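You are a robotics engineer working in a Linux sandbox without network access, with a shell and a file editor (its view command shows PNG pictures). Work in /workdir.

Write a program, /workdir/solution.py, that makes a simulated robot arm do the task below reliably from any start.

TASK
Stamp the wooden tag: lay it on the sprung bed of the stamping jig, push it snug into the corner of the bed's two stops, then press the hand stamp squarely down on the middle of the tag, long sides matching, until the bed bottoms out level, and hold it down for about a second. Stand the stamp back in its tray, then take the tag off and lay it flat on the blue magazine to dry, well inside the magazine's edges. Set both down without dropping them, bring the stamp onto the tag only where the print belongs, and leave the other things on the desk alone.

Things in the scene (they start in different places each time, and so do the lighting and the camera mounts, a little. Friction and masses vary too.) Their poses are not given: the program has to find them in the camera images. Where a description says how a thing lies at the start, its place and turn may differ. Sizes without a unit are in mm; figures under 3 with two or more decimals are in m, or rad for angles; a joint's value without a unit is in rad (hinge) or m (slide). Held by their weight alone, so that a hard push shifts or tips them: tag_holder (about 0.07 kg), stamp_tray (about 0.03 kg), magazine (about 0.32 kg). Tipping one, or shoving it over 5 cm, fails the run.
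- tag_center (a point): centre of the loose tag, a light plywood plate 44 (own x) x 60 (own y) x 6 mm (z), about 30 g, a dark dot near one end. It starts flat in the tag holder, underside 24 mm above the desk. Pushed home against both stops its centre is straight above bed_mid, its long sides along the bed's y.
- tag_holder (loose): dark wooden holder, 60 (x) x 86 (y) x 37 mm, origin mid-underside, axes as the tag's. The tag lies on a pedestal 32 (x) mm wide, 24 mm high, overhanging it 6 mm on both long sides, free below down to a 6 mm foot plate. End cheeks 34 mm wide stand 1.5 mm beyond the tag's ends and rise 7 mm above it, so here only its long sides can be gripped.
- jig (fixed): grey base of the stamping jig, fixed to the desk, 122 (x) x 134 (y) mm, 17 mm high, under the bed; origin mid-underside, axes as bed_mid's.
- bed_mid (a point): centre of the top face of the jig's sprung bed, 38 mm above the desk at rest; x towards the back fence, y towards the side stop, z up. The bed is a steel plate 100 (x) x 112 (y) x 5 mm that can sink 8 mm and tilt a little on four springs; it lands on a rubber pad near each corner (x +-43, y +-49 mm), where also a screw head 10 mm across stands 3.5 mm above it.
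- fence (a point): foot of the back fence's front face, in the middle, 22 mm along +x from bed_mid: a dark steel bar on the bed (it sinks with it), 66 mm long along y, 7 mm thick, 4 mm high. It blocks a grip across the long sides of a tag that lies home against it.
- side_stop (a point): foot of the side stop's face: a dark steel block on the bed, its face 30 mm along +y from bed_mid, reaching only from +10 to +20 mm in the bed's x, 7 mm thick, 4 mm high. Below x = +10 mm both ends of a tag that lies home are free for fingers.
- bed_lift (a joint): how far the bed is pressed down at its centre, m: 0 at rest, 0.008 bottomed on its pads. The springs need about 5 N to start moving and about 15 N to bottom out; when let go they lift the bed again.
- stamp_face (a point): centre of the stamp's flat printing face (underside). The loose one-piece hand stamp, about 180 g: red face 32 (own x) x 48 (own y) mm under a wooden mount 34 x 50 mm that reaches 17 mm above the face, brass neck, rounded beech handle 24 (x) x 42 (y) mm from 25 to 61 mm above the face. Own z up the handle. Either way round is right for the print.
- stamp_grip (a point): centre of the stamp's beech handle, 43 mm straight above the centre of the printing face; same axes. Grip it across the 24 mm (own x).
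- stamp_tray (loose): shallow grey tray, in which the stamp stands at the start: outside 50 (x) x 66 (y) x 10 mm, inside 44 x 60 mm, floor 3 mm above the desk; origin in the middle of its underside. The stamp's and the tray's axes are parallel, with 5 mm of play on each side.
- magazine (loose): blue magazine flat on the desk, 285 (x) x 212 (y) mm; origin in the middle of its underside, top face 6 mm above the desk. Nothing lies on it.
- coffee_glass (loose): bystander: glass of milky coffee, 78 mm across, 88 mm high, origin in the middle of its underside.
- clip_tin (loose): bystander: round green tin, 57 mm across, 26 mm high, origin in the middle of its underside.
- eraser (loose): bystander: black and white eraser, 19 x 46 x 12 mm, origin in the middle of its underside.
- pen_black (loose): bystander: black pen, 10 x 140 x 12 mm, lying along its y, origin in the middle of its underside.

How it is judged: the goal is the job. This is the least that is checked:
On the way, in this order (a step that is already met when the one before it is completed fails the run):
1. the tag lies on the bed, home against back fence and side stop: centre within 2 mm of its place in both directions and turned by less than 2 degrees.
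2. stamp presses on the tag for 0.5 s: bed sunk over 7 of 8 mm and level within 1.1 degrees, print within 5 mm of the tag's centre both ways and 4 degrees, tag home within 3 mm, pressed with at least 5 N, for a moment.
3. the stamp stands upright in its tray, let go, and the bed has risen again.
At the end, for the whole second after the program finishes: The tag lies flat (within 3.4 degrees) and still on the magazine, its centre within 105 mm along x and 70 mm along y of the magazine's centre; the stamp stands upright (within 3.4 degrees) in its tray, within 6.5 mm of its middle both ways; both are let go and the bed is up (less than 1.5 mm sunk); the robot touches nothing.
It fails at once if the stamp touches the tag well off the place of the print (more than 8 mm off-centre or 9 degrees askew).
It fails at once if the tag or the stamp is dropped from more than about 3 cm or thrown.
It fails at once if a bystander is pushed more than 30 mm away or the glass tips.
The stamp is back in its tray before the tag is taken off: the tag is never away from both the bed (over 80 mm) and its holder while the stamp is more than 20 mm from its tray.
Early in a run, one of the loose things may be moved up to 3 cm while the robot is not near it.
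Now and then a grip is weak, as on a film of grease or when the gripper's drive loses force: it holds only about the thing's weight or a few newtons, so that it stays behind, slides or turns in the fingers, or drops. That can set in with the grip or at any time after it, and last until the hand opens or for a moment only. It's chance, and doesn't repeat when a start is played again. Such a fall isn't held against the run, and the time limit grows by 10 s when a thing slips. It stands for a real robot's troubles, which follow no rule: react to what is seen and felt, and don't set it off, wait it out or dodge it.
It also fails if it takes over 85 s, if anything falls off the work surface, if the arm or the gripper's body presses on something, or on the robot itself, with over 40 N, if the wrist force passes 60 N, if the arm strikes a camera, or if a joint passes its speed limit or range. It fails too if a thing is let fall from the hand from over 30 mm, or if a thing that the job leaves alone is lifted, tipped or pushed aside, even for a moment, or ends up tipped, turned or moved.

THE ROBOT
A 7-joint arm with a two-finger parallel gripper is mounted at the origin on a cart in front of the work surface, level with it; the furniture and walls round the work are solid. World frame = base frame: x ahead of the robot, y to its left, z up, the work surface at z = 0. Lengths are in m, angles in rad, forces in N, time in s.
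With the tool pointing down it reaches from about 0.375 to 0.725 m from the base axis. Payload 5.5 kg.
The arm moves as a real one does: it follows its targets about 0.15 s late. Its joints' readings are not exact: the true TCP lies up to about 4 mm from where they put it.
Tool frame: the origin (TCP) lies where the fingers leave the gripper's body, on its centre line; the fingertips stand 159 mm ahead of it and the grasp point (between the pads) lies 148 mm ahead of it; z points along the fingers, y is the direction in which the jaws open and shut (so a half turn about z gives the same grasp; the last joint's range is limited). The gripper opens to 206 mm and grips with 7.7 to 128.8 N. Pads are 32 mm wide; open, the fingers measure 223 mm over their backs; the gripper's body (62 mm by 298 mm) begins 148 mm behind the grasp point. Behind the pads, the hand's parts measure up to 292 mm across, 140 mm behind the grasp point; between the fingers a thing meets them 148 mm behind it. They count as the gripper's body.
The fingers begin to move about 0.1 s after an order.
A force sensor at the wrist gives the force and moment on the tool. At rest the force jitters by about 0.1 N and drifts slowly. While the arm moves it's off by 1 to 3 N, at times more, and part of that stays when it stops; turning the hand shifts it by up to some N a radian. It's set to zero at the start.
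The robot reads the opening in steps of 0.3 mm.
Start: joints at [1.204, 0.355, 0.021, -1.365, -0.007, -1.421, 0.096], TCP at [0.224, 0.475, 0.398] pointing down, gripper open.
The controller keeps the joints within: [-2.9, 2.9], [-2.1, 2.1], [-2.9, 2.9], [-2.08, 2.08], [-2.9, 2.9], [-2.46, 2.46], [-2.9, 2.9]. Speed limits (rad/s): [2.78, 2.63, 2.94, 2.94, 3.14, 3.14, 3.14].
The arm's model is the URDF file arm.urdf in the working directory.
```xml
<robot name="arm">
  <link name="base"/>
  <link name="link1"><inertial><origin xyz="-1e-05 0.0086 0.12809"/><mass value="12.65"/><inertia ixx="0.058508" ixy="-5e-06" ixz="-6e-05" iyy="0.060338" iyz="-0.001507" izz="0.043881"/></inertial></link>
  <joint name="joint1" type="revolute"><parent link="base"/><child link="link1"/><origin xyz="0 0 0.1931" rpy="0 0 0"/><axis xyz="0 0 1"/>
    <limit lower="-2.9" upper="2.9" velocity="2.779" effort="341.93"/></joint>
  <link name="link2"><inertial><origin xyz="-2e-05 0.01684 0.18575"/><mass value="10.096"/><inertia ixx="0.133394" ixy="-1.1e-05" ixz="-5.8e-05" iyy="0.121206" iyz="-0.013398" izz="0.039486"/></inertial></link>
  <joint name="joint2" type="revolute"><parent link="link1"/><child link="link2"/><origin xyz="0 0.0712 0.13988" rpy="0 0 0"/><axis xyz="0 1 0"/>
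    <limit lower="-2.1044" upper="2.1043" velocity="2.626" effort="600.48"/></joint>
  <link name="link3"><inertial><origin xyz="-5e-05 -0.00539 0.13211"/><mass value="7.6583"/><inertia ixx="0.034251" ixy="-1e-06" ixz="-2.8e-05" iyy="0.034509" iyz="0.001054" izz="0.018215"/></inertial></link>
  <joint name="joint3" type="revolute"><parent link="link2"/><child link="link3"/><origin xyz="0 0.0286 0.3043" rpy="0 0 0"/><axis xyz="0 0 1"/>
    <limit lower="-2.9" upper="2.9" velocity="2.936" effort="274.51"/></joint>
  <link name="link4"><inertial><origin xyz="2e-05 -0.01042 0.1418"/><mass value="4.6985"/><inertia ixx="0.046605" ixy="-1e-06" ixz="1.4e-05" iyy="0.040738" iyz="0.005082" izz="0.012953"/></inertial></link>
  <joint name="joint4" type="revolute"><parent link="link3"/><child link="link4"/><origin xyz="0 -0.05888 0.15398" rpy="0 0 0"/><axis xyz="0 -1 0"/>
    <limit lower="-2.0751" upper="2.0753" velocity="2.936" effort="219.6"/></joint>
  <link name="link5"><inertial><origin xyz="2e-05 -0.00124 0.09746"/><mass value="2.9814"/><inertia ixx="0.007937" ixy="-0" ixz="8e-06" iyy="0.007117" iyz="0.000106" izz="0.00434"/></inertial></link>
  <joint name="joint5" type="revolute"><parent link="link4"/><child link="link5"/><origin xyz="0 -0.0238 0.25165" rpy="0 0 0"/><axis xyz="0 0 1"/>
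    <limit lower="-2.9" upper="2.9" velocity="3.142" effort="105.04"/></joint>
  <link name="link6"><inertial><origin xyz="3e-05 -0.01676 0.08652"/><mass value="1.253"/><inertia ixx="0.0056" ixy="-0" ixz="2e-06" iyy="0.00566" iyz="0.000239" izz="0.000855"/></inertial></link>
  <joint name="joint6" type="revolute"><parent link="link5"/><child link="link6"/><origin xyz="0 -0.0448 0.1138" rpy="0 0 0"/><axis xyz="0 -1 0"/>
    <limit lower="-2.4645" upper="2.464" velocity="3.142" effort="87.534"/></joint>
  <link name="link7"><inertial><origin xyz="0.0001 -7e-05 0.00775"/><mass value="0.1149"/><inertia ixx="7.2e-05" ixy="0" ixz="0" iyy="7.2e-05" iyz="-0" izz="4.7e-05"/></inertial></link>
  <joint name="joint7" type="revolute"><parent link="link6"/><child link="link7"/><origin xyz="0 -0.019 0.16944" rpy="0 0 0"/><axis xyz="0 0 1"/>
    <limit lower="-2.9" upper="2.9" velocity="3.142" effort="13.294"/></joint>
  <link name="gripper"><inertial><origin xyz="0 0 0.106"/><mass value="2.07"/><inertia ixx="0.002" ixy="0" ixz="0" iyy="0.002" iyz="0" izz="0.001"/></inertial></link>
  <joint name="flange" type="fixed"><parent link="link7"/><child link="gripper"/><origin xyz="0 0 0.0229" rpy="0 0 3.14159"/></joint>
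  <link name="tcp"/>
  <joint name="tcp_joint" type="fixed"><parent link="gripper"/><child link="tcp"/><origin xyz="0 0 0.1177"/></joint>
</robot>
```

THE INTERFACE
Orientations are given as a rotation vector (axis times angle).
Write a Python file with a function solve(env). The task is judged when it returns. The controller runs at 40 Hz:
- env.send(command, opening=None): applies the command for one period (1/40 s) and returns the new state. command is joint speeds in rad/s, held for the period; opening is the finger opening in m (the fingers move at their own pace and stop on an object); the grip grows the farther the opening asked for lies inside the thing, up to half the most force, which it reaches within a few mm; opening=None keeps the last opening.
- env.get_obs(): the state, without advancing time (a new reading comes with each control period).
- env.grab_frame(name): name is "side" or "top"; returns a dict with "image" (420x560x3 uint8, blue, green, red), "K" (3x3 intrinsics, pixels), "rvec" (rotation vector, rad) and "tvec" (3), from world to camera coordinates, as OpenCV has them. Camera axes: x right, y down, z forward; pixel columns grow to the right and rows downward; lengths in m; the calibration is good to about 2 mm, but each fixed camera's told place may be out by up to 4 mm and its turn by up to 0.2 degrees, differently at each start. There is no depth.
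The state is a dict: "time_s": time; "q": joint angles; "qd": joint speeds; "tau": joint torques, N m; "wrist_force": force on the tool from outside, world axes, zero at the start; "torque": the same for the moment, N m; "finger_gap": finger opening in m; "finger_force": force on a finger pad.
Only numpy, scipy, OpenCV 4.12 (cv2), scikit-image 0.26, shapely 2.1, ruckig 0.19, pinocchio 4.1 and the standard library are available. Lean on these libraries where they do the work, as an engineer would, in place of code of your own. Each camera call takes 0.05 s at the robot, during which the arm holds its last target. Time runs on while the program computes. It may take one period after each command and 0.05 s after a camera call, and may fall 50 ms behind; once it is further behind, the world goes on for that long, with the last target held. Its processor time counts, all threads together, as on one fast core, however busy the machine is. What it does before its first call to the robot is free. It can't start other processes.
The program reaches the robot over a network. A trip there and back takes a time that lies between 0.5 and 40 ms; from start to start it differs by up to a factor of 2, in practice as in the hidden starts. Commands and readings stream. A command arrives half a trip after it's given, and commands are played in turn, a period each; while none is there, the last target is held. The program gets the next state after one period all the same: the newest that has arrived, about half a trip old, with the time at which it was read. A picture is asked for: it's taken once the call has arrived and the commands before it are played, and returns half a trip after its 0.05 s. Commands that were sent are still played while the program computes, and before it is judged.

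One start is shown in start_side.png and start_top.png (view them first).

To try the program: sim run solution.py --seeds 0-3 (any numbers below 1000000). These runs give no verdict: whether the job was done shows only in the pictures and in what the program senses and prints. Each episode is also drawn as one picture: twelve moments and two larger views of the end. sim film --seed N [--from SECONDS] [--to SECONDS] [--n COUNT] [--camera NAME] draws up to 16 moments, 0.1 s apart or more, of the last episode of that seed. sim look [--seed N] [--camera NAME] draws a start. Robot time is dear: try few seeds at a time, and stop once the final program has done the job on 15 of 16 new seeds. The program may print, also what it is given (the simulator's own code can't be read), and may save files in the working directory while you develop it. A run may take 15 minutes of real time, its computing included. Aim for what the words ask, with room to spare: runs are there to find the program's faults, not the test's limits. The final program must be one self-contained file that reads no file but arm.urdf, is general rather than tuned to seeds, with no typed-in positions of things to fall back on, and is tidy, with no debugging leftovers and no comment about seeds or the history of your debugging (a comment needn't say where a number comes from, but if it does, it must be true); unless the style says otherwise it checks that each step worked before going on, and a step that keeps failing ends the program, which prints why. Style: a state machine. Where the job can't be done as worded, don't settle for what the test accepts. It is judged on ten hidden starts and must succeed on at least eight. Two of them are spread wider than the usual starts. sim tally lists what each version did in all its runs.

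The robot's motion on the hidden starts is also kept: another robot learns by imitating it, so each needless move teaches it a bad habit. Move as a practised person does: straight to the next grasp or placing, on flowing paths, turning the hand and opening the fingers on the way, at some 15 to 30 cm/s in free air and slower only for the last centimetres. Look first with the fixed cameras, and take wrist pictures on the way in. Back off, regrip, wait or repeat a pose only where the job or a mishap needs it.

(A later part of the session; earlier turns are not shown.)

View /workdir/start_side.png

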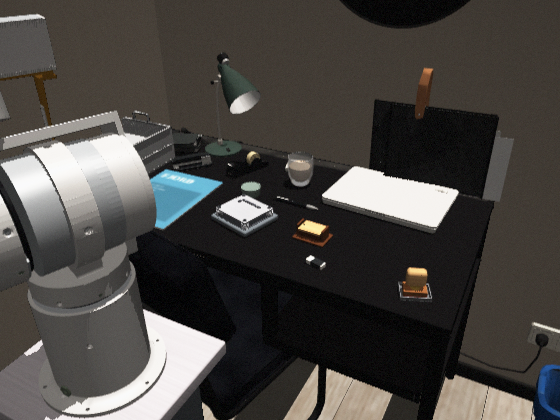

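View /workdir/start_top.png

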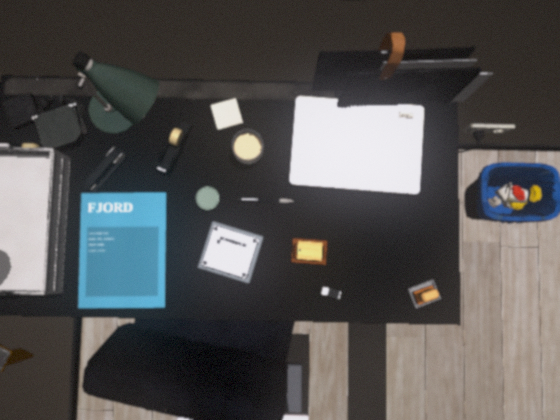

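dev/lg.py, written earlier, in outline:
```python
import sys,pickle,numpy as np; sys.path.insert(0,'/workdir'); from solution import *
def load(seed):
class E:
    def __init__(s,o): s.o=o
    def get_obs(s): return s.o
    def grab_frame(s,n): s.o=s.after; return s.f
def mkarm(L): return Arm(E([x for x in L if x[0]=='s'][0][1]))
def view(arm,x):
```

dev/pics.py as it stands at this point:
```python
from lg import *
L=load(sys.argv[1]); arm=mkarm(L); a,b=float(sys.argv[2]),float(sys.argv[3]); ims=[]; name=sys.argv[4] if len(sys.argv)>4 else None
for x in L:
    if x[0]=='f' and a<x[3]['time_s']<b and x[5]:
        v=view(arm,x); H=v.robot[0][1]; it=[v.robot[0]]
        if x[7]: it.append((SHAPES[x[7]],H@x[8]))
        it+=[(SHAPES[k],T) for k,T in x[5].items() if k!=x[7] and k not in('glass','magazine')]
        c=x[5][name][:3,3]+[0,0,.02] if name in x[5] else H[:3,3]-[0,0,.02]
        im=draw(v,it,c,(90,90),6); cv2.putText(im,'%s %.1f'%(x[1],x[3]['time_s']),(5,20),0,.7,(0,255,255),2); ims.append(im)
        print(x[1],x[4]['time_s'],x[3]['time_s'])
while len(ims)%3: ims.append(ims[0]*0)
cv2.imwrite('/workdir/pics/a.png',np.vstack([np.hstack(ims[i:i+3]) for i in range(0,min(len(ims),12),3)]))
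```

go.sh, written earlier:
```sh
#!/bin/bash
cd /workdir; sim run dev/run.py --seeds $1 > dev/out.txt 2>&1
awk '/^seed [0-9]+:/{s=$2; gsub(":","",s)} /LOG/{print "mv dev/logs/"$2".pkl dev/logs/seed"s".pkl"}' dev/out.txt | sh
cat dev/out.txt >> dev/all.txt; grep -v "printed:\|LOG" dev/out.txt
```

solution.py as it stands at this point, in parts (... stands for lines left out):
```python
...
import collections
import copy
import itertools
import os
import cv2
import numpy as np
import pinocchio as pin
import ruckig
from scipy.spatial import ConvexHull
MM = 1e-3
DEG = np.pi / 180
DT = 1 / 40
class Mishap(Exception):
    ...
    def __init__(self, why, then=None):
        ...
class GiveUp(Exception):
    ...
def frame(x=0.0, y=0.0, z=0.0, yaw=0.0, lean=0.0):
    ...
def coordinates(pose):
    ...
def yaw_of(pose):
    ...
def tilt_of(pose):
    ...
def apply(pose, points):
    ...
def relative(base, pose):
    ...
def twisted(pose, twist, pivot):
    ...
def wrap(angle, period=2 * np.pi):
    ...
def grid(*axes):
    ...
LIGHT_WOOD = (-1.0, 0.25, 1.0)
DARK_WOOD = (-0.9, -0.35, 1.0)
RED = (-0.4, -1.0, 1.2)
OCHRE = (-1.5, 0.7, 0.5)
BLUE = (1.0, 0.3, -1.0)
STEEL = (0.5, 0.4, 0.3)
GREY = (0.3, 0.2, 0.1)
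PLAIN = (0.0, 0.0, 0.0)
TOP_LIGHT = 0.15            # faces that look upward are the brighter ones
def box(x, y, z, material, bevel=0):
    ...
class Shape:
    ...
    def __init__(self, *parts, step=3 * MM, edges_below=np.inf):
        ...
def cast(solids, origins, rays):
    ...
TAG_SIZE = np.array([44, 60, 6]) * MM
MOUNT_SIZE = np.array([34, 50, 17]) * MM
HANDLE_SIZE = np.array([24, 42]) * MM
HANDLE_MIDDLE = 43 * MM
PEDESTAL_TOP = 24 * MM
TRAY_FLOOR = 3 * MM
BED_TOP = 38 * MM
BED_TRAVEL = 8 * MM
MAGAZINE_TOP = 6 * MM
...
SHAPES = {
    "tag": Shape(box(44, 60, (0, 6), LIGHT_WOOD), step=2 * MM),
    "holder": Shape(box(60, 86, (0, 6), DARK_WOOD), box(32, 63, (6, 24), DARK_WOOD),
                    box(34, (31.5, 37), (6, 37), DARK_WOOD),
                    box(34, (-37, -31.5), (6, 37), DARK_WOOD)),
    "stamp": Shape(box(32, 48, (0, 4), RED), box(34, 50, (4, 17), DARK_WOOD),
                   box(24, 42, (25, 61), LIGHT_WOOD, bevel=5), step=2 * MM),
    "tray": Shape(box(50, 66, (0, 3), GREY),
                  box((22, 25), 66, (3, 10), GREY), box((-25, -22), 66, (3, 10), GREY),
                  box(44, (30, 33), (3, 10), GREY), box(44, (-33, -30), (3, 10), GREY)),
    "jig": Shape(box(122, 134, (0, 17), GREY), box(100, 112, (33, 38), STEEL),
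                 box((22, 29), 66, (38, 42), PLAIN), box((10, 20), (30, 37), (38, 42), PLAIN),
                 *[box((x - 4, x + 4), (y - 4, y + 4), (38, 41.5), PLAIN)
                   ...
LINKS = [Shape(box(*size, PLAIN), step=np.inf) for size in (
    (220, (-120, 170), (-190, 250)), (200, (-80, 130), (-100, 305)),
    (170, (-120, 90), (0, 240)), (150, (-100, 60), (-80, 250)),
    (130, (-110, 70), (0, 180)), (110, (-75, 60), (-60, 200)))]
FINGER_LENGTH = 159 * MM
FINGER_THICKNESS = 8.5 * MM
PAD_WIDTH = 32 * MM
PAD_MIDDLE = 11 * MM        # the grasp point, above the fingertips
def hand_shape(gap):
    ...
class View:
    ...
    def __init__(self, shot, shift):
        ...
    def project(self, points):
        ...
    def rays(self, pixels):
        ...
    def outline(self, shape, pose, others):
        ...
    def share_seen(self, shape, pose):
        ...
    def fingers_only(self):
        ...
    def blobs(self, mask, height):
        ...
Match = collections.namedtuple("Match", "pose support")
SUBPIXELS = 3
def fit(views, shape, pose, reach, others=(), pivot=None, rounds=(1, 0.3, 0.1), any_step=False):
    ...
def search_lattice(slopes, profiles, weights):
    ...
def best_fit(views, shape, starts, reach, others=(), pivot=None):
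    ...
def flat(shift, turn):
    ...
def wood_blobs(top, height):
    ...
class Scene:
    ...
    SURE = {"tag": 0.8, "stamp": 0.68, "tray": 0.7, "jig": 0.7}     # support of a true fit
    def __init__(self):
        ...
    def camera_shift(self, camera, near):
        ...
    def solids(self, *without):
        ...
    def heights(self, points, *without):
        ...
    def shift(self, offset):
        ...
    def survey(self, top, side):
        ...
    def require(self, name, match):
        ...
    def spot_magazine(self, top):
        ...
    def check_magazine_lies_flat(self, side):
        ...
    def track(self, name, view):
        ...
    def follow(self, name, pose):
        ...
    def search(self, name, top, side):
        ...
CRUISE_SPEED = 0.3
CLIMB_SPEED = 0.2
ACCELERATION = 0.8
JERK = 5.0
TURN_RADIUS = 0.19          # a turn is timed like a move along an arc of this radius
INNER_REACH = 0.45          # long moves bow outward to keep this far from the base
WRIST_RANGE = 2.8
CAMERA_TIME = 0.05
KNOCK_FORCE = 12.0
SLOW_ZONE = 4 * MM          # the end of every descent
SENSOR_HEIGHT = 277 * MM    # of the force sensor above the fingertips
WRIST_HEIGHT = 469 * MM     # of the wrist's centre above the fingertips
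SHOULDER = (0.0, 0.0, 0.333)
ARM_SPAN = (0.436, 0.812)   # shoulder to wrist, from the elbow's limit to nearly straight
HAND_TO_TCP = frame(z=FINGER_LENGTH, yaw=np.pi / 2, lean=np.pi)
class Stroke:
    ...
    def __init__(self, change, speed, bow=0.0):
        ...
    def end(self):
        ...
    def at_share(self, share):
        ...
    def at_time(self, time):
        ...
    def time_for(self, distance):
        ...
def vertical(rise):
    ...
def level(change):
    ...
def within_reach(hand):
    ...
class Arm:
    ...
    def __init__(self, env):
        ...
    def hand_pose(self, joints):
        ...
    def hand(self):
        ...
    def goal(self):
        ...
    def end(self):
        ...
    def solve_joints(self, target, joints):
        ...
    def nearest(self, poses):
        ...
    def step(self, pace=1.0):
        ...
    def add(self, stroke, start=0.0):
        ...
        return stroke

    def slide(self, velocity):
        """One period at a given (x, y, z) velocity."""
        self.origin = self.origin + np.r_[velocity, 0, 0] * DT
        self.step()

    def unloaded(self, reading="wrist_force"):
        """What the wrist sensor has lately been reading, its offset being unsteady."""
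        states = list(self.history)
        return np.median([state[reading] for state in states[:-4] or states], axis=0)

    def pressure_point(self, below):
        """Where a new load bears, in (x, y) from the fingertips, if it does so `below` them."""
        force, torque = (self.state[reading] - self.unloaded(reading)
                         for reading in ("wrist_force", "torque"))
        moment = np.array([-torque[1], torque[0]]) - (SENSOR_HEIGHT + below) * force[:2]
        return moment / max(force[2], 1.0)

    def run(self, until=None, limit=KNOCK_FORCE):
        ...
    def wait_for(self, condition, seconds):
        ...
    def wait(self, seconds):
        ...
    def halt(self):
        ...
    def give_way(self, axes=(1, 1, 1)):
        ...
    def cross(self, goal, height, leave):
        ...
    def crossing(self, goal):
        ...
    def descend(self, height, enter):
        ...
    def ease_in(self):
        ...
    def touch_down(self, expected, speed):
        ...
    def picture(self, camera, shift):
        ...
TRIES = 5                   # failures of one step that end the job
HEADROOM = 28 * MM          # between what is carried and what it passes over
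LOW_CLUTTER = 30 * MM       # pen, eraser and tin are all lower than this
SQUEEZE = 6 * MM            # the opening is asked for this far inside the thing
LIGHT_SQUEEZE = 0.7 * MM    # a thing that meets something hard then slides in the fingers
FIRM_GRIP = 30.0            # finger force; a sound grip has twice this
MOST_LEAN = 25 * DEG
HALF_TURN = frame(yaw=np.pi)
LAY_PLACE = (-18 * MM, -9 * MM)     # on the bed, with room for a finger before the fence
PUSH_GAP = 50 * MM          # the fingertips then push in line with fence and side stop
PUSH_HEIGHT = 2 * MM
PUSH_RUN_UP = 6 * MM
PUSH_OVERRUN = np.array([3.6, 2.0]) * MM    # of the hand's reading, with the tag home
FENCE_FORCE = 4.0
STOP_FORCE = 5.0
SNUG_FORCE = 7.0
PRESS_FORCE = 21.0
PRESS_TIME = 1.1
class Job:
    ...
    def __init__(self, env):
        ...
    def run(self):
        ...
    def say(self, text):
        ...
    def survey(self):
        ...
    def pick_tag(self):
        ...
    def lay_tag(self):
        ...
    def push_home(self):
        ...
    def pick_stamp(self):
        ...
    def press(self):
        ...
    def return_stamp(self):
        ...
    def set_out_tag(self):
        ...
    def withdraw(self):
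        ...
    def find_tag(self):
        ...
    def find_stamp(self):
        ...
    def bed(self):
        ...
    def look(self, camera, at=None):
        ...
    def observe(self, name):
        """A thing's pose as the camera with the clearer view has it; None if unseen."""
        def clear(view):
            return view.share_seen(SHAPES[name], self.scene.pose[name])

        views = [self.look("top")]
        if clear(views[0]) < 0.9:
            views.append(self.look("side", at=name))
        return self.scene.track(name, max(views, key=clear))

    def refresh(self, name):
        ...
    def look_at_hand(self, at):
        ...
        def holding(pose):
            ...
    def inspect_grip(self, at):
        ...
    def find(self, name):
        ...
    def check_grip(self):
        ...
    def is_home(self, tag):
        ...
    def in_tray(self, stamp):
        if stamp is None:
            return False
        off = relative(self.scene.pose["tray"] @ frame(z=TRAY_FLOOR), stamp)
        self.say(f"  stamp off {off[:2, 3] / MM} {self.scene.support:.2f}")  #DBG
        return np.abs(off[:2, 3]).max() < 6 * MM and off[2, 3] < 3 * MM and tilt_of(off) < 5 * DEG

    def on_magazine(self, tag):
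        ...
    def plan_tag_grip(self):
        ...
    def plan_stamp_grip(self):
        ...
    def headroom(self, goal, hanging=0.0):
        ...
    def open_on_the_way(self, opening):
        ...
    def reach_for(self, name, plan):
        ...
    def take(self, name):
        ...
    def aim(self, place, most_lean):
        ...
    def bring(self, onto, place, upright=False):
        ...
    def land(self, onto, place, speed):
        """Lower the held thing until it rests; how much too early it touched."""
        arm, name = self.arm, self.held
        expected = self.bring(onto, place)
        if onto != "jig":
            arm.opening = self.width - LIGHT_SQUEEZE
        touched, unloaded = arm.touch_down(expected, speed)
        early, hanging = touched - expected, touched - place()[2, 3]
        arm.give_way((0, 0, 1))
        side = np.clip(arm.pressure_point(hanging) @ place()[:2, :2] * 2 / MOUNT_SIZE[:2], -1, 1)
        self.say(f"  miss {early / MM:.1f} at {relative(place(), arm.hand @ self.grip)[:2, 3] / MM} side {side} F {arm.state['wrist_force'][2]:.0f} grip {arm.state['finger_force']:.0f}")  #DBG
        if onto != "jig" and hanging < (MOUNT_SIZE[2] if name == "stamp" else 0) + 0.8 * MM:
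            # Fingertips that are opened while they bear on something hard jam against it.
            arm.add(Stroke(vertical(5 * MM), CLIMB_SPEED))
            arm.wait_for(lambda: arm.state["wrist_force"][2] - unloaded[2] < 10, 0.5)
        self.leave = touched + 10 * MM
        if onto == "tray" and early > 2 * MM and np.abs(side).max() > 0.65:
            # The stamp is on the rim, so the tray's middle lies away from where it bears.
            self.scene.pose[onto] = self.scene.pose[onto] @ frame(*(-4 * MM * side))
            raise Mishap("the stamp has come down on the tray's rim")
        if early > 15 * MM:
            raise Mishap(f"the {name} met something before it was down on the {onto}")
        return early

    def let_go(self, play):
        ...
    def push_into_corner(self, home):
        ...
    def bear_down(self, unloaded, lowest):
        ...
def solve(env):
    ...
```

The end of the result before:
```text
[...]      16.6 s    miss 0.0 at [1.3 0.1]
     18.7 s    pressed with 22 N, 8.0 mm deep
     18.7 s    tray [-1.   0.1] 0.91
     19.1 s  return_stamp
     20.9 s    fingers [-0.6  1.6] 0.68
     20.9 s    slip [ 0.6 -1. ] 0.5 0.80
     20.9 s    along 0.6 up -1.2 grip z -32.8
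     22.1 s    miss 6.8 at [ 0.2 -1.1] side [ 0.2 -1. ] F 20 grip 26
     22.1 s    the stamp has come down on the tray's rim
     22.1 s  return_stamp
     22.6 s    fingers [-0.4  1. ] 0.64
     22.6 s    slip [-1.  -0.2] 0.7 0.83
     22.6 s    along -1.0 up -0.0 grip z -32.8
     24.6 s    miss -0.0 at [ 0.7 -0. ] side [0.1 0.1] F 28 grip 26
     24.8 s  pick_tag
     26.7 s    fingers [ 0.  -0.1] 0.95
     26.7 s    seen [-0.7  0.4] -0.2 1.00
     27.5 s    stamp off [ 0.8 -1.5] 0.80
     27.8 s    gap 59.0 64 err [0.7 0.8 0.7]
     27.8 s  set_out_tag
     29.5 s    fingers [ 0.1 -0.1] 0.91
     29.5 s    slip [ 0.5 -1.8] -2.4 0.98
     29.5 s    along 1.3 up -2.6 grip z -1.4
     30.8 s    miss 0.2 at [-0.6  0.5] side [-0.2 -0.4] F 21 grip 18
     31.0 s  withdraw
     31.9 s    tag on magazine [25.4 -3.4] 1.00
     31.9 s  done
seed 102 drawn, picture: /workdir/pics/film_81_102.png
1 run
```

```bash
cd /workdir/dev; python3 - <<'E'
from lg import *
np.set_printoptions(precision=2)
for seed,t0,t1 in ((112,21.9,22.45),(102,21.9,22.2),(102,24.4,24.7)):
    L=load(seed); arm=mkarm(L); print(seed)
    for x in [x for x in L if x[0]=='s' and t0<x[1]['time_s']<t1]:
        o=x[1]; H=arm.hand_pose(o['q']); print('%.3f'%o['time_s'],x[2][:3]*1e3,H[:3,3]*1e3,o['wrist_force'],o['torque'],'%.1f'%(o['finger_gap']*1e3),'%.0f'%o['finger_force'])
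E
python3 pics.py 112 22 26 tray
```

View /workdir/pics/a.png

```text
112
21.925 [ 507.14 -207.44   40.63] [ 507.91 -207.44   42.28] [-0.72  0.34 -1.45] [-0.01  0.02  0.  ] 23.8 26
21.950 [ 507.14 -207.44   40.45] [ 507.89 -207.48   42.09] [-1.01  1.99 13.35] [0.62 0.03 0.03] 23.8 26
21.975 [ 507.14 -207.44   41.6 ] [ 507.92 -207.53   41.98] [-2.1   3.8  22.04] [1.18 0.21 0.05] 23.8 26
22.000 [ 507.14 -207.44   42.09] [ 507.94 -207.52   41.95] [-2.19  3.98 23.37] [1.24 0.26 0.07] 23.8 26
22.025 [ 507.14 -207.44   42.09] [ 507.9  -207.53   41.92] [-2.23  3.98 22.98] [1.25 0.28 0.06] 23.8 26
22.050 [ 507.14 -207.44   42.09] [ 507.96 -207.53   41.97] [-2.19  3.87 22.92] [1.23 0.28 0.07] 23.8 26
22.075 [ 507.14 -207.44   42.09] [ 507.95 -207.51   41.94] [-2.28  3.92 22.88] [1.22 0.28 0.06] 23.8 26
22.100 [ 507.14 -207.44   42.09] [ 507.9  -207.52   41.92] [-2.19  3.97 22.9 ] [1.23 0.29 0.06] 23.8 26
22.125 [ 507.14 -207.44   42.09] [ 507.92 -207.55   41.96] [-2.13  3.91 22.93] [1.24 0.28 0.07] 23.8 26
22.150 [ 507.14 -207.44   42.09] [ 507.93 -207.55   41.95] [-2.23  3.95 22.94] [1.24 0.28 0.06] 23.8 26
22.175 [ 507.14 -207.44   41.99] [ 507.97 -207.57   41.96] [-2.25  3.89 22.91] [1.24 0.28 0.07] 23.8 26
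22.200 [ 507.14 -207.44   41.95] [ 507.94 -207.53   41.96] [-2.1   3.93 23.02] [1.24 0.28 0.06] 23.8 26
22.225 [ 507.14 -207.44   41.95] [ 507.93 -207.53   41.94] [-2.28  4.   23.01] [1.23 0.28 0.05] 23.8 26
22.250 [ 507.14 -207.44   41.95] [ 507.94 -207.53   41.94] [-2.17  3.98 22.98] [1.24 0.28 0.05] 23.8 26
22.275 [ 507.14 -207.44   41.95] [ 507.92 -207.54   41.94] [-2.22  3.98 22.88] [1.23 0.28 0.06] 23.8 26
22.300 [ 507.14 -207.44   41.95] [ 507.94 -207.55   41.96] [-2.19  3.95 22.91] [1.23 0.27 0.06] 23.8 26
22.325 [ 507.14 -207.44   41.95] [ 507.78 -207.48   41.84] [-2.44  0.64 -2.43] [-0.01  0.32  0.  ] 25.8 0
102
21.908 [ 453.84 -284.98   41.93] [ 454.05 -285.9    42.34] [-1.98  0.57 18.39] [-0.14  0.78 -0.06] 23.8 26
21.933 [ 453.84 -284.98   42.42] [ 454.09 -285.9    42.31] [-2.3   0.76 20.8 ] [-0.12  0.79 -0.05] 23.8 26
21.958 [ 453.84 -284.98   42.42] [ 454.04 -285.92   42.3 ] [-2.2   1.11 20.57] [-0.06  0.72 -0.05] 23.8 26
21.983 [ 453.84 -284.98   42.42] [ 454.03 -285.95   42.31] [-2.03  1.07 20.63] [-0.05  0.67 -0.04] 23.8 26
22.008 [ 453.84 -284.98   42.42] [ 454.07 -285.93   42.32] [-2.    1.03 20.5 ] [-0.05  0.64 -0.03] 23.8 26
22.033 [ 453.84 -284.98   42.42] [ 454.06 -285.98   42.32] [-1.93  1.06 20.39] [-0.04  0.63 -0.03] 23.8 26
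22.058 [ 453.84 -284.98   42.42] [ 454.05 -285.98   42.31] [-1.88  1.08 20.51] [-0.04  0.63 -0.04] 23.8 26
22.083 [ 453.84 -284.98   42.42] [ 454.07 -285.95   42.31] [-1.93  1.11 20.52] [-0.05  0.63 -0.03] 23.8 26
22.108 [ 453.84 -284.98   42.34] [ 454.05 -285.96   42.33] [-1.85  1.09 20.55] [-0.05  0.63 -0.03] 23.8 26
22.133 [ 453.84 -284.98   42.31] [ 454.06 -285.98   42.33] [-1.98  1.13 20.49] [-0.04  0.63 -0.03] 23.8 26
22.158 [ 453.84 -284.98   42.32] [ 454.03 -285.95   42.31] [-1.95  1.16 20.52] [-0.05  0.63 -0.04] 23.8 26
22.183 [ 453.84 -284.98   42.41] [ 454.07 -285.98   42.33] [-1.95  1.12 20.47] [-0.05  0.64 -0.04] 23.8 26
102
24.408 [ 452.96 -280.05   35.16] [ 453.62 -279.94   36.46] [ 0.11  0.06 -2.32] [-0.02 -0.   -0.01] 23.8 26
24.433 [ 452.96 -280.05   34.99] [ 453.61 -279.93   36.26] [ 0.09  0.01 -2.18] [-0.02  0.   -0.  ] 23.8 26
24.458 [ 452.96 -280.05   34.81] [ 453.61 -279.93   36.08] [ 0.19  0.25 -2.05] [-0.02  0.   -0.  ] 23.8 26
24.483 [ 452.96 -280.05   34.64] [ 453.59 -279.92   35.91] [ 0.   -0.17 -2.25] [-0.02 -0.    0.  ] 23.8 26
24.508 [ 452.96 -280.05   34.46] [ 453.61 -279.94   35.74] [ 0.11  0.06 -2.14] [0.01 0.   0.01] 23.8 26
24.533 [ 452.96 -280.05   34.29] [ 453.6  -280.     35.63] [-1.23  3.71 14.72] [ 1.18  0.46 -0.  ] 23.8 26
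24.558 [ 452.96 -280.05   35.23] [ 453.61 -280.04   35.59] [-0.89  6.69 27.39] [ 2.13  0.32 -0.  ] 23.8 26
24.583 [ 452.96 -280.05   35.63] [ 453.63 -280.06   35.61] [-0.93  7.05 27.77] [ 2.23  0.22 -0.01] 23.8 26
24.608 [ 452.96 -280.05   35.63] [ 453.62 -280.03   35.59] [-0.83  7.09 27.75] [ 2.21  0.24 -0.  ] 23.8 26
24.633 [ 452.96 -280.05   35.63] [ 453.58 -280.04   35.58] [-0.83  7.16 27.78] [ 2.22  0.24 -0.01] 23.8 26
24.658 [ 452.96 -280.05   35.63] [ 453.61 -280.     35.59] [-0.89  7.11 27.69] [ 2.22  0.23 -0.01] 23.8 26
24.683 [ 452.96 -280.05   35.63] [ 453.58 -280.02   35.58] [-0.85  7.06 27.77] [ 2.22  0.24 -0.01] 23.8 26
top 22.325 22.375
side 22.375 22.425
side 24.375 24.425
top 25.1 25.15
```

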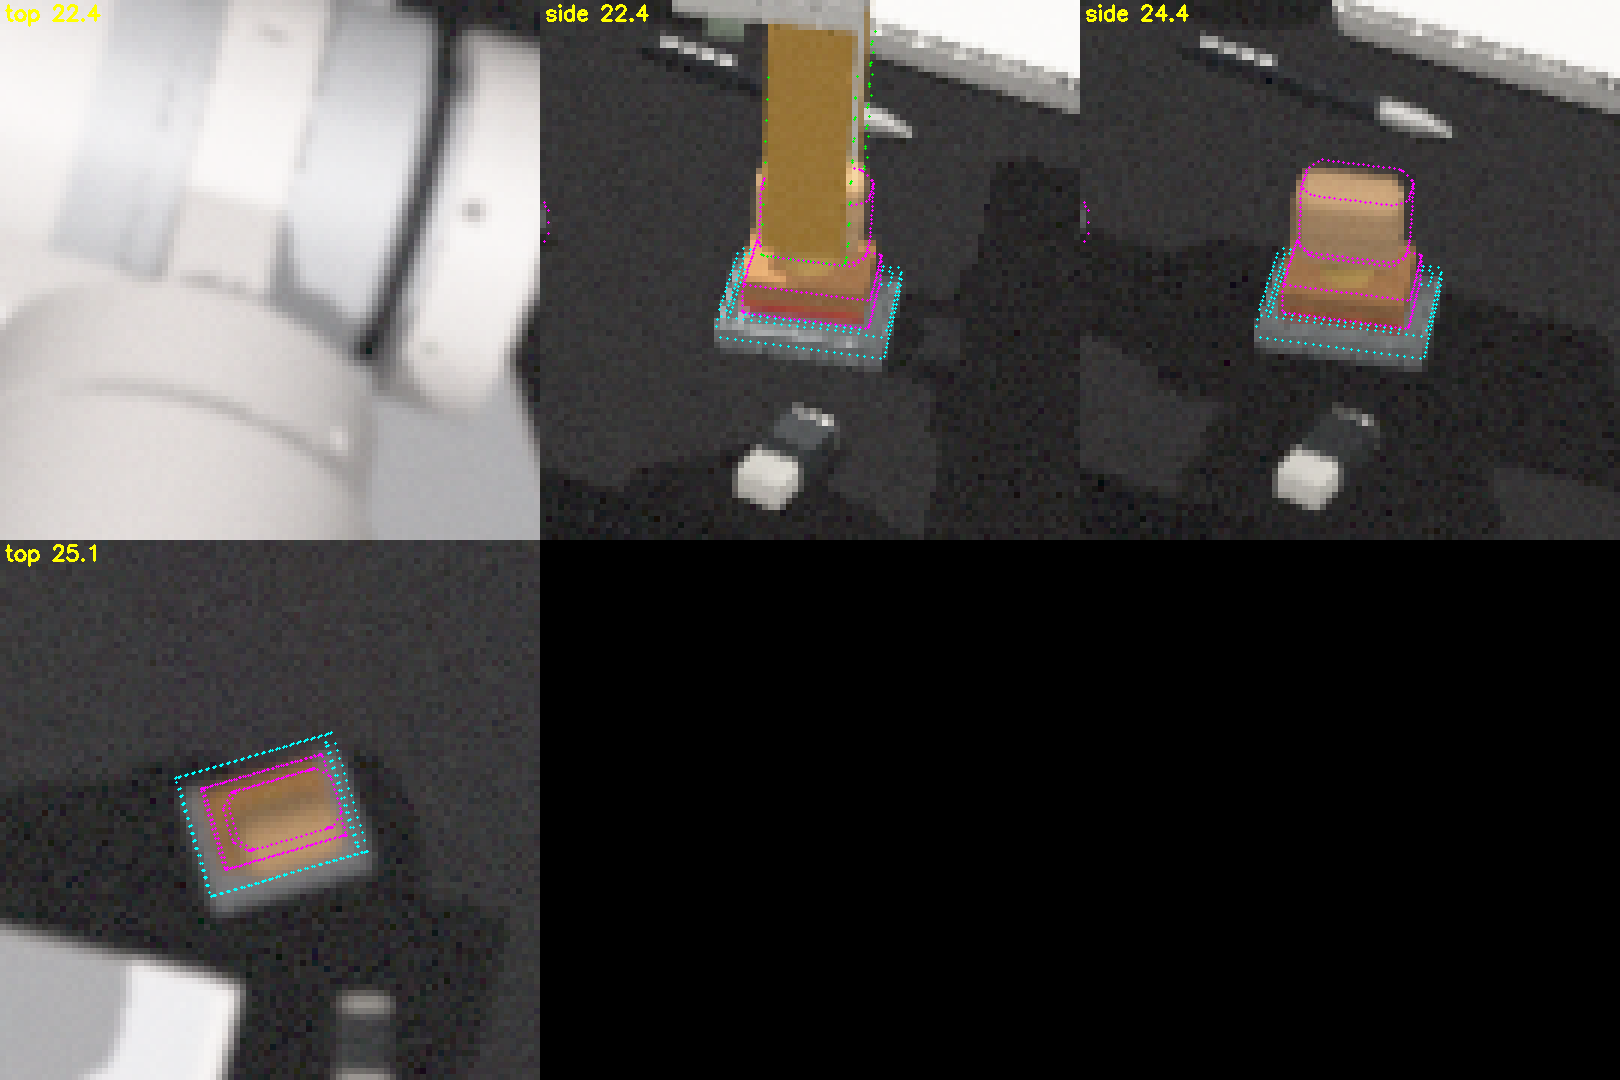

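```bash
cd /workdir/dev; python3 - <<'E'
from lg import *
import time
for seed in (112,102,6,7,8,9,10,11,12,113):
    L=load(seed); arm=mkarm(L); t0=[x[1] for x in L if x[0]=='m' and x[2]=='return_stamp'][0]
    F=[x for x in L if x[0]=='f' and x[3]['time_s']>t0 and not x[7]]
    x=[x for x in F if x[1]=='side'][0]; P=x[5]; 
    sh=[y for y in L if y[0]=='f' and y[1]=='side' and y[7]=='stamp'][-1][6]; x=x[:6]+(sh,)+x[7:]
    v=view(arm,x); S0=P['stamp']@frame(z=.007*(seed==112)); 
    s=fit([v],SHAPES['stamp'],S0,flat(.006,0),[(SHAPES['tray'],P['tray'])]); t=fit([v],SHAPES['tray'],P['tray'],flat(.012,0),[(SHAPES['stamp'],s.pose)])
    print(seed,'side rel',relative(t.pose,s.pose)[:2,3]*1e3,'%.2f %.2f'%(s.support,t.support),end=' | ')
    ts=[x[1] for x in L if x[0]=='m' and 'stamp off' in x[2]][-1]
    x=[x for x in F if x[3]['time_s']<=ts+.001][-1]; v=view(arm,x); P=x[5]; sc=Scene(); sc.pose=dict(P); p=sc.track('stamp',v); t=time.process_time()
    m=fit([v],SHAPES['stamp'],p,(.003,.003,0,14*DEG,14*DEG,0),sc.solids('stamp'),p@frame(z=.01),rounds=(1,.3))
    print(x[1],'tilt %.1f %.2f (%.2f)'%(tilt_of(m.pose)/DEG,m.support,sc.support),m.pose[:2,2]/DEG,'%.3f'%(time.process_time()-t))
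import glob
T=[]
for f in sorted(glob.glob('/workdir/dev/starts/*.pkl')):
    d=pickle.load(open(f,'rb')); sc=Scene(); v=View(d['top'],np.zeros(3)); sc.survey(v,View(d['side'],np.zeros(3))); p=sc.pose['stamp']
    m=fit([v],SHAPES['stamp'],p,(.003,.003,0,14*DEG,14*DEG,0),sc.solids('stamp'),p@frame(z=.01),rounds=(1,.3)); T.append(m.pose[:2,2]/DEG)
print(np.array(T).T)
E
```

```text
112 side rel [5.8 1.9] 0.96 0.93 | top tilt 10.8 0.67 (0.75) [-10.6  -1.7] 0.051
102 side rel [ 2.7 -3.7] 0.72 0.93 | top tilt 1.8 0.84 (0.80) [ 1.5 -1.1] 0.062
6 side rel [6.5 0.3] 0.93 0.86 | top tilt 1.5 0.85 (0.89) [ 1.3 -0.8] 0.020
7 side rel [ 4.1 -0.6] 0.70 0.76 | top tilt 1.5 0.78 (0.78) [1.  1.1] 0.016
8 side rel [ 5.1 -1.5] 0.82 0.83 | top tilt 1.0 0.83 (0.85) [ 0.9 -0.2] 0.017
9 side rel [4.1 0.9] 0.95 0.90 | top tilt 1.2 0.91 (0.88) [-1.   0.5] 0.022
10 side rel [ 2.7 -0.5] 0.93 0.90 | top tilt 2.9 0.83 (0.74) [-2.7 -1. ] 0.019
11 side rel [ 5.6 -1.6] 0.91 0.87 | top tilt 1.0 0.88 (0.88) [0.4 0.9] 0.022
12 side rel [ 0.1 -1.1] 0.61 0.97 | top tilt 0.9 0.76 (0.77) [-0.8  0.4] 0.018
113 side rel [ 42.5 365.8] 0.27 0.80 | top tilt 1.5 0.80 (0.80) [ 1.2 -0.9] 0.020
[[ 1.1  0.2  0.5 -0.8 -0.   0.7 -1.  -0.6 -0.8 -0.2 -0.1 -0.7  1.4  0.2 -2.2  0.2 -0.9  0.9  1.1 -0.1 -0.   0.  -0.3  0.4 -0.9 -1.   0.6 -2.8 -1.7  0.6 -2.1  0.3 -0.9 -0.5 -0.6 -0.7 -0.3 -1.  -0.7
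  -1.1]
 [ 0.2 -0.5  1.3  2.  -0.4 -1.   1.   1.   1.1  0.5  2.5  0.4  1.   0.8  1.3  1.   0.4 -0.4  1.6  1.1  0.9  0.6  1.4  0.9  0.6  0.3  0.7  0.4 -0.2 -1.5 -1.   0.9  0.2 -1.   1.   1.  -0.1 -0.3  0.4
   0.8]]
```

```bash
cd /workdir; cat > dev/p9.py <<'E'
exec(open('dev/ed.py').read())
between('''    def unloaded(self''','''        moment = np.array''','''    def unloaded(self):
        """What the wrist sensor has lately been reading, its offset being unsteady."""
        states = list(self.history)
        return np.median([state["wrist_force"] for state in states[:-4] or states], axis=0)

    def pressure_point(self, below):
        """Where a load that has just come on bears, in (x, y) from the fingertips.

        below: how far beneath the fingertips it does so.
        """
        wrenches = [np.r_[state["wrist_force"], state["torque"]] for state in self.history]
        force, torque = np.split(wrenches[-1] - np.mean(wrenches[-7:][:3], axis=0), 2)
''')
rep('''        side = np.clip(arm.pressure_point(hanging) @ place()[:2, :2] * 2 / MOUNT_SIZE[:2], -1, 1)
''','''        side = arm.pressure_point(hanging) @ place()[:2, :2] * 2 / MOUNT_SIZE[:2]
        off_centre = np.abs(side).max()
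''')
rep('''early > 2 * MM and np.abs(side).max() > 0.65:''','''early > (2 if off_centre > 0.35 else 5) * MM:''')
rep('''frame(*(-4 * MM * side))''','''frame(*(-4 * MM * side / off_centre))''')
rep('''        return self.scene.track(name, max(views, key=clear))
''','''        view = max(views, key=clear)
        pose = self.scene.track(name, view)
        if name == "stamp" and pose is not None and view is views[0]:
            # With one edge on the tray's rim, it leans.
            leaning = fit([view], SHAPES[name], pose, (3 * MM, 3 * MM, 0, 14 * DEG, 14 * DEG, 0),
                          self.scene.solids(name), pose @ frame(z=10 * MM), (1, 0.3)).pose
            return leaning if tilt_of(leaning) > 6 * DEG else pose
        return pose
''')
rep("np.abs(off[:2, 3]).max() < 6 * MM and off[2, 3] < 3 * MM and tilt_of(off) < 5 * DEG","np.abs(off[:2, 3]).max() < 6 * MM and tilt_of(off) < 4 * DEG")
save()
E
python3 dev/p9.py;  echo "7 0" > dev/rim.txt; dev/go.sh 108 | tail -28; echo "-5.8 0" > dev/rim.txt; dev/go.sh 135; rm dev/rim.txt
```

```text
     24.0 s    miss 6.8 at [ 0.2 -1.4] side [ 1.6 -0.5] F 11 grip 26
     24.0 s    the stamp has come down on the tray's rim
     24.0 s  return_stamp
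     24.5 s    fingers [-0.1  1. ] 0.88
     24.5 s    slip [-0.4  0.1] -0.1 0.85
     24.5 s    along -0.4 up -0.1 grip z -32.7
     25.8 s    miss 6.6 at [ 0.5 -0.4] side [-0.2 -0.7] F 11 grip 26
     25.8 s    the stamp has come down on the tray's rim
     25.8 s  return_stamp
     26.2 s    fingers [-0.1  1.1] 0.91
     26.2 s    slip [ 0.4 -6.4] -0.8 0.81
     26.2 s    along 0.1 up -6.2 grip z -32.7
     28.2 s    miss 0.4 at [ 0.6 -0.2] side [-0.3  0.8] F 12 grip 26
     28.4 s  pick_tag
     30.5 s    fingers [ 0.4 -0.8] 0.95
     30.5 s    seen [-2.7 -0.5] -2.9 0.90
     31.2 s    stamp off [ 0.9 -1. ] 0.85
     31.5 s    gap 59.0 64 err [ 0.9 -0.4  0.8]
     31.5 s  set_out_tag
     33.2 s    fingers [ 2.7 -3.2] 0.58
     33.2 s    slip [ 1.6 -0.3] -0.0 0.89
     33.2 s    along 1.5 up -0.3 grip z -1.5
     34.6 s    miss 0.3 at [-0.9  0.4] side [0.1 0.9] F 8 grip 17
     34.7 s  withdraw
     35.7 s    tag on magazine [24.1 -3.6] 1.00
     35.7 s  done
seed 108 drawn, picture: /workdir/pics/film_82_108.png
1 run
seed 135: ran (36.36 s, 0.2 s of it while the program computed)
  peaks (forces smoothed over 0.04 s; joint_speed as a share of its limit): {'wrist_N': 27.63, 'joint_speed': 0.42}
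      0.0 s  survey
      0.1 s  pick_tag
      3.5 s    fingers [-2.8 -0.6] 0.91
      3.5 s    seen [-0.2 -0.6] 0.1 1.00
      4.4 s    gap 43.5 64 err [ 1.  -0.2  0.9]
      4.4 s  lay_tag
      6.3 s    fingers [ 3.9 -1.7] 0.86
      6.3 s    slip [ 2.4 -2.9] -1.9 0.94
      6.3 s    along 2.1 up -2.3 grip z 1.3
      7.3 s    miss -0.4 at [ 1.1 -0.7] side [1.6 0.2] F 6 grip 68
      7.4 s  push_home
     11.5 s    force [ 9.9 14.9] -5.5
     11.6 s    stops felt [0.1 0.4] mm
     11.6 s  pick_stamp
     14.1 s    fingers [-0.8  4. ] 0.80
     14.1 s    seen [ 0.6 -0. ] 0.3 0.85
     15.0 s    tag off [-0.7  0.3] -0.6 0.87
     15.3 s    gap 23.8 64 err [ 0.8 -0.2  0.8]
     15.3 s  press
     17.8 s    fingers [ 0.1 -0.2] 0.80
     17.8 s    slip [ 2.1 -0.4] 0.9 0.80
     17.8 s    along 2.4 up -0.4 grip z -32.8
     18.6 s    miss -0.2 at [ 1.2 -0.1]
     20.9 s    pressed with 29 N, 8.0 mm deep
     20.9 s    tray [-0.1 -0.5] 0.88
     21.3 s  return_stamp
     23.7 s    fingers [-0.7  4. ] 0.76
     23.7 s    slip [2.  1.2] -1.2 0.82
     23.7 s    along 1.2 up 1.0 grip z -32.8
     25.7 s    miss -0.1 at [ 0.4 -0.4] side [-0.1  0. ] F 15 grip 28
     26.0 s  pick_tag
     28.5 s    fingers [ 0.5 -0.8] 0.85
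     28.5 s    seen [-2.3  0.4] -0.7 0.95
     29.2 s    stamp off [ 3.  -3.6] 0.83
     29.6 s    gap 59.0 64 err [ 0.8 -0.1  0.7]
     29.6 s  set_out_tag
     30.9 s    fingers [ 0.9 -1.1] 0.91
     30.9 s    slip [2.4 0.2] -0.5 0.89
     30.9 s    along 2.5 up 0.0 grip z -1.4
     34.0 s    miss -4.1 at [-0.1  1.1] side [ 1.9 -3.1] F 7 grip 18
     34.1 s  withdraw
    gave up: the tag is on the magazine, but the magazine does not lie flat
seed 135 drawn, picture: /workdir/pics/film_83_135.png
1 run
```

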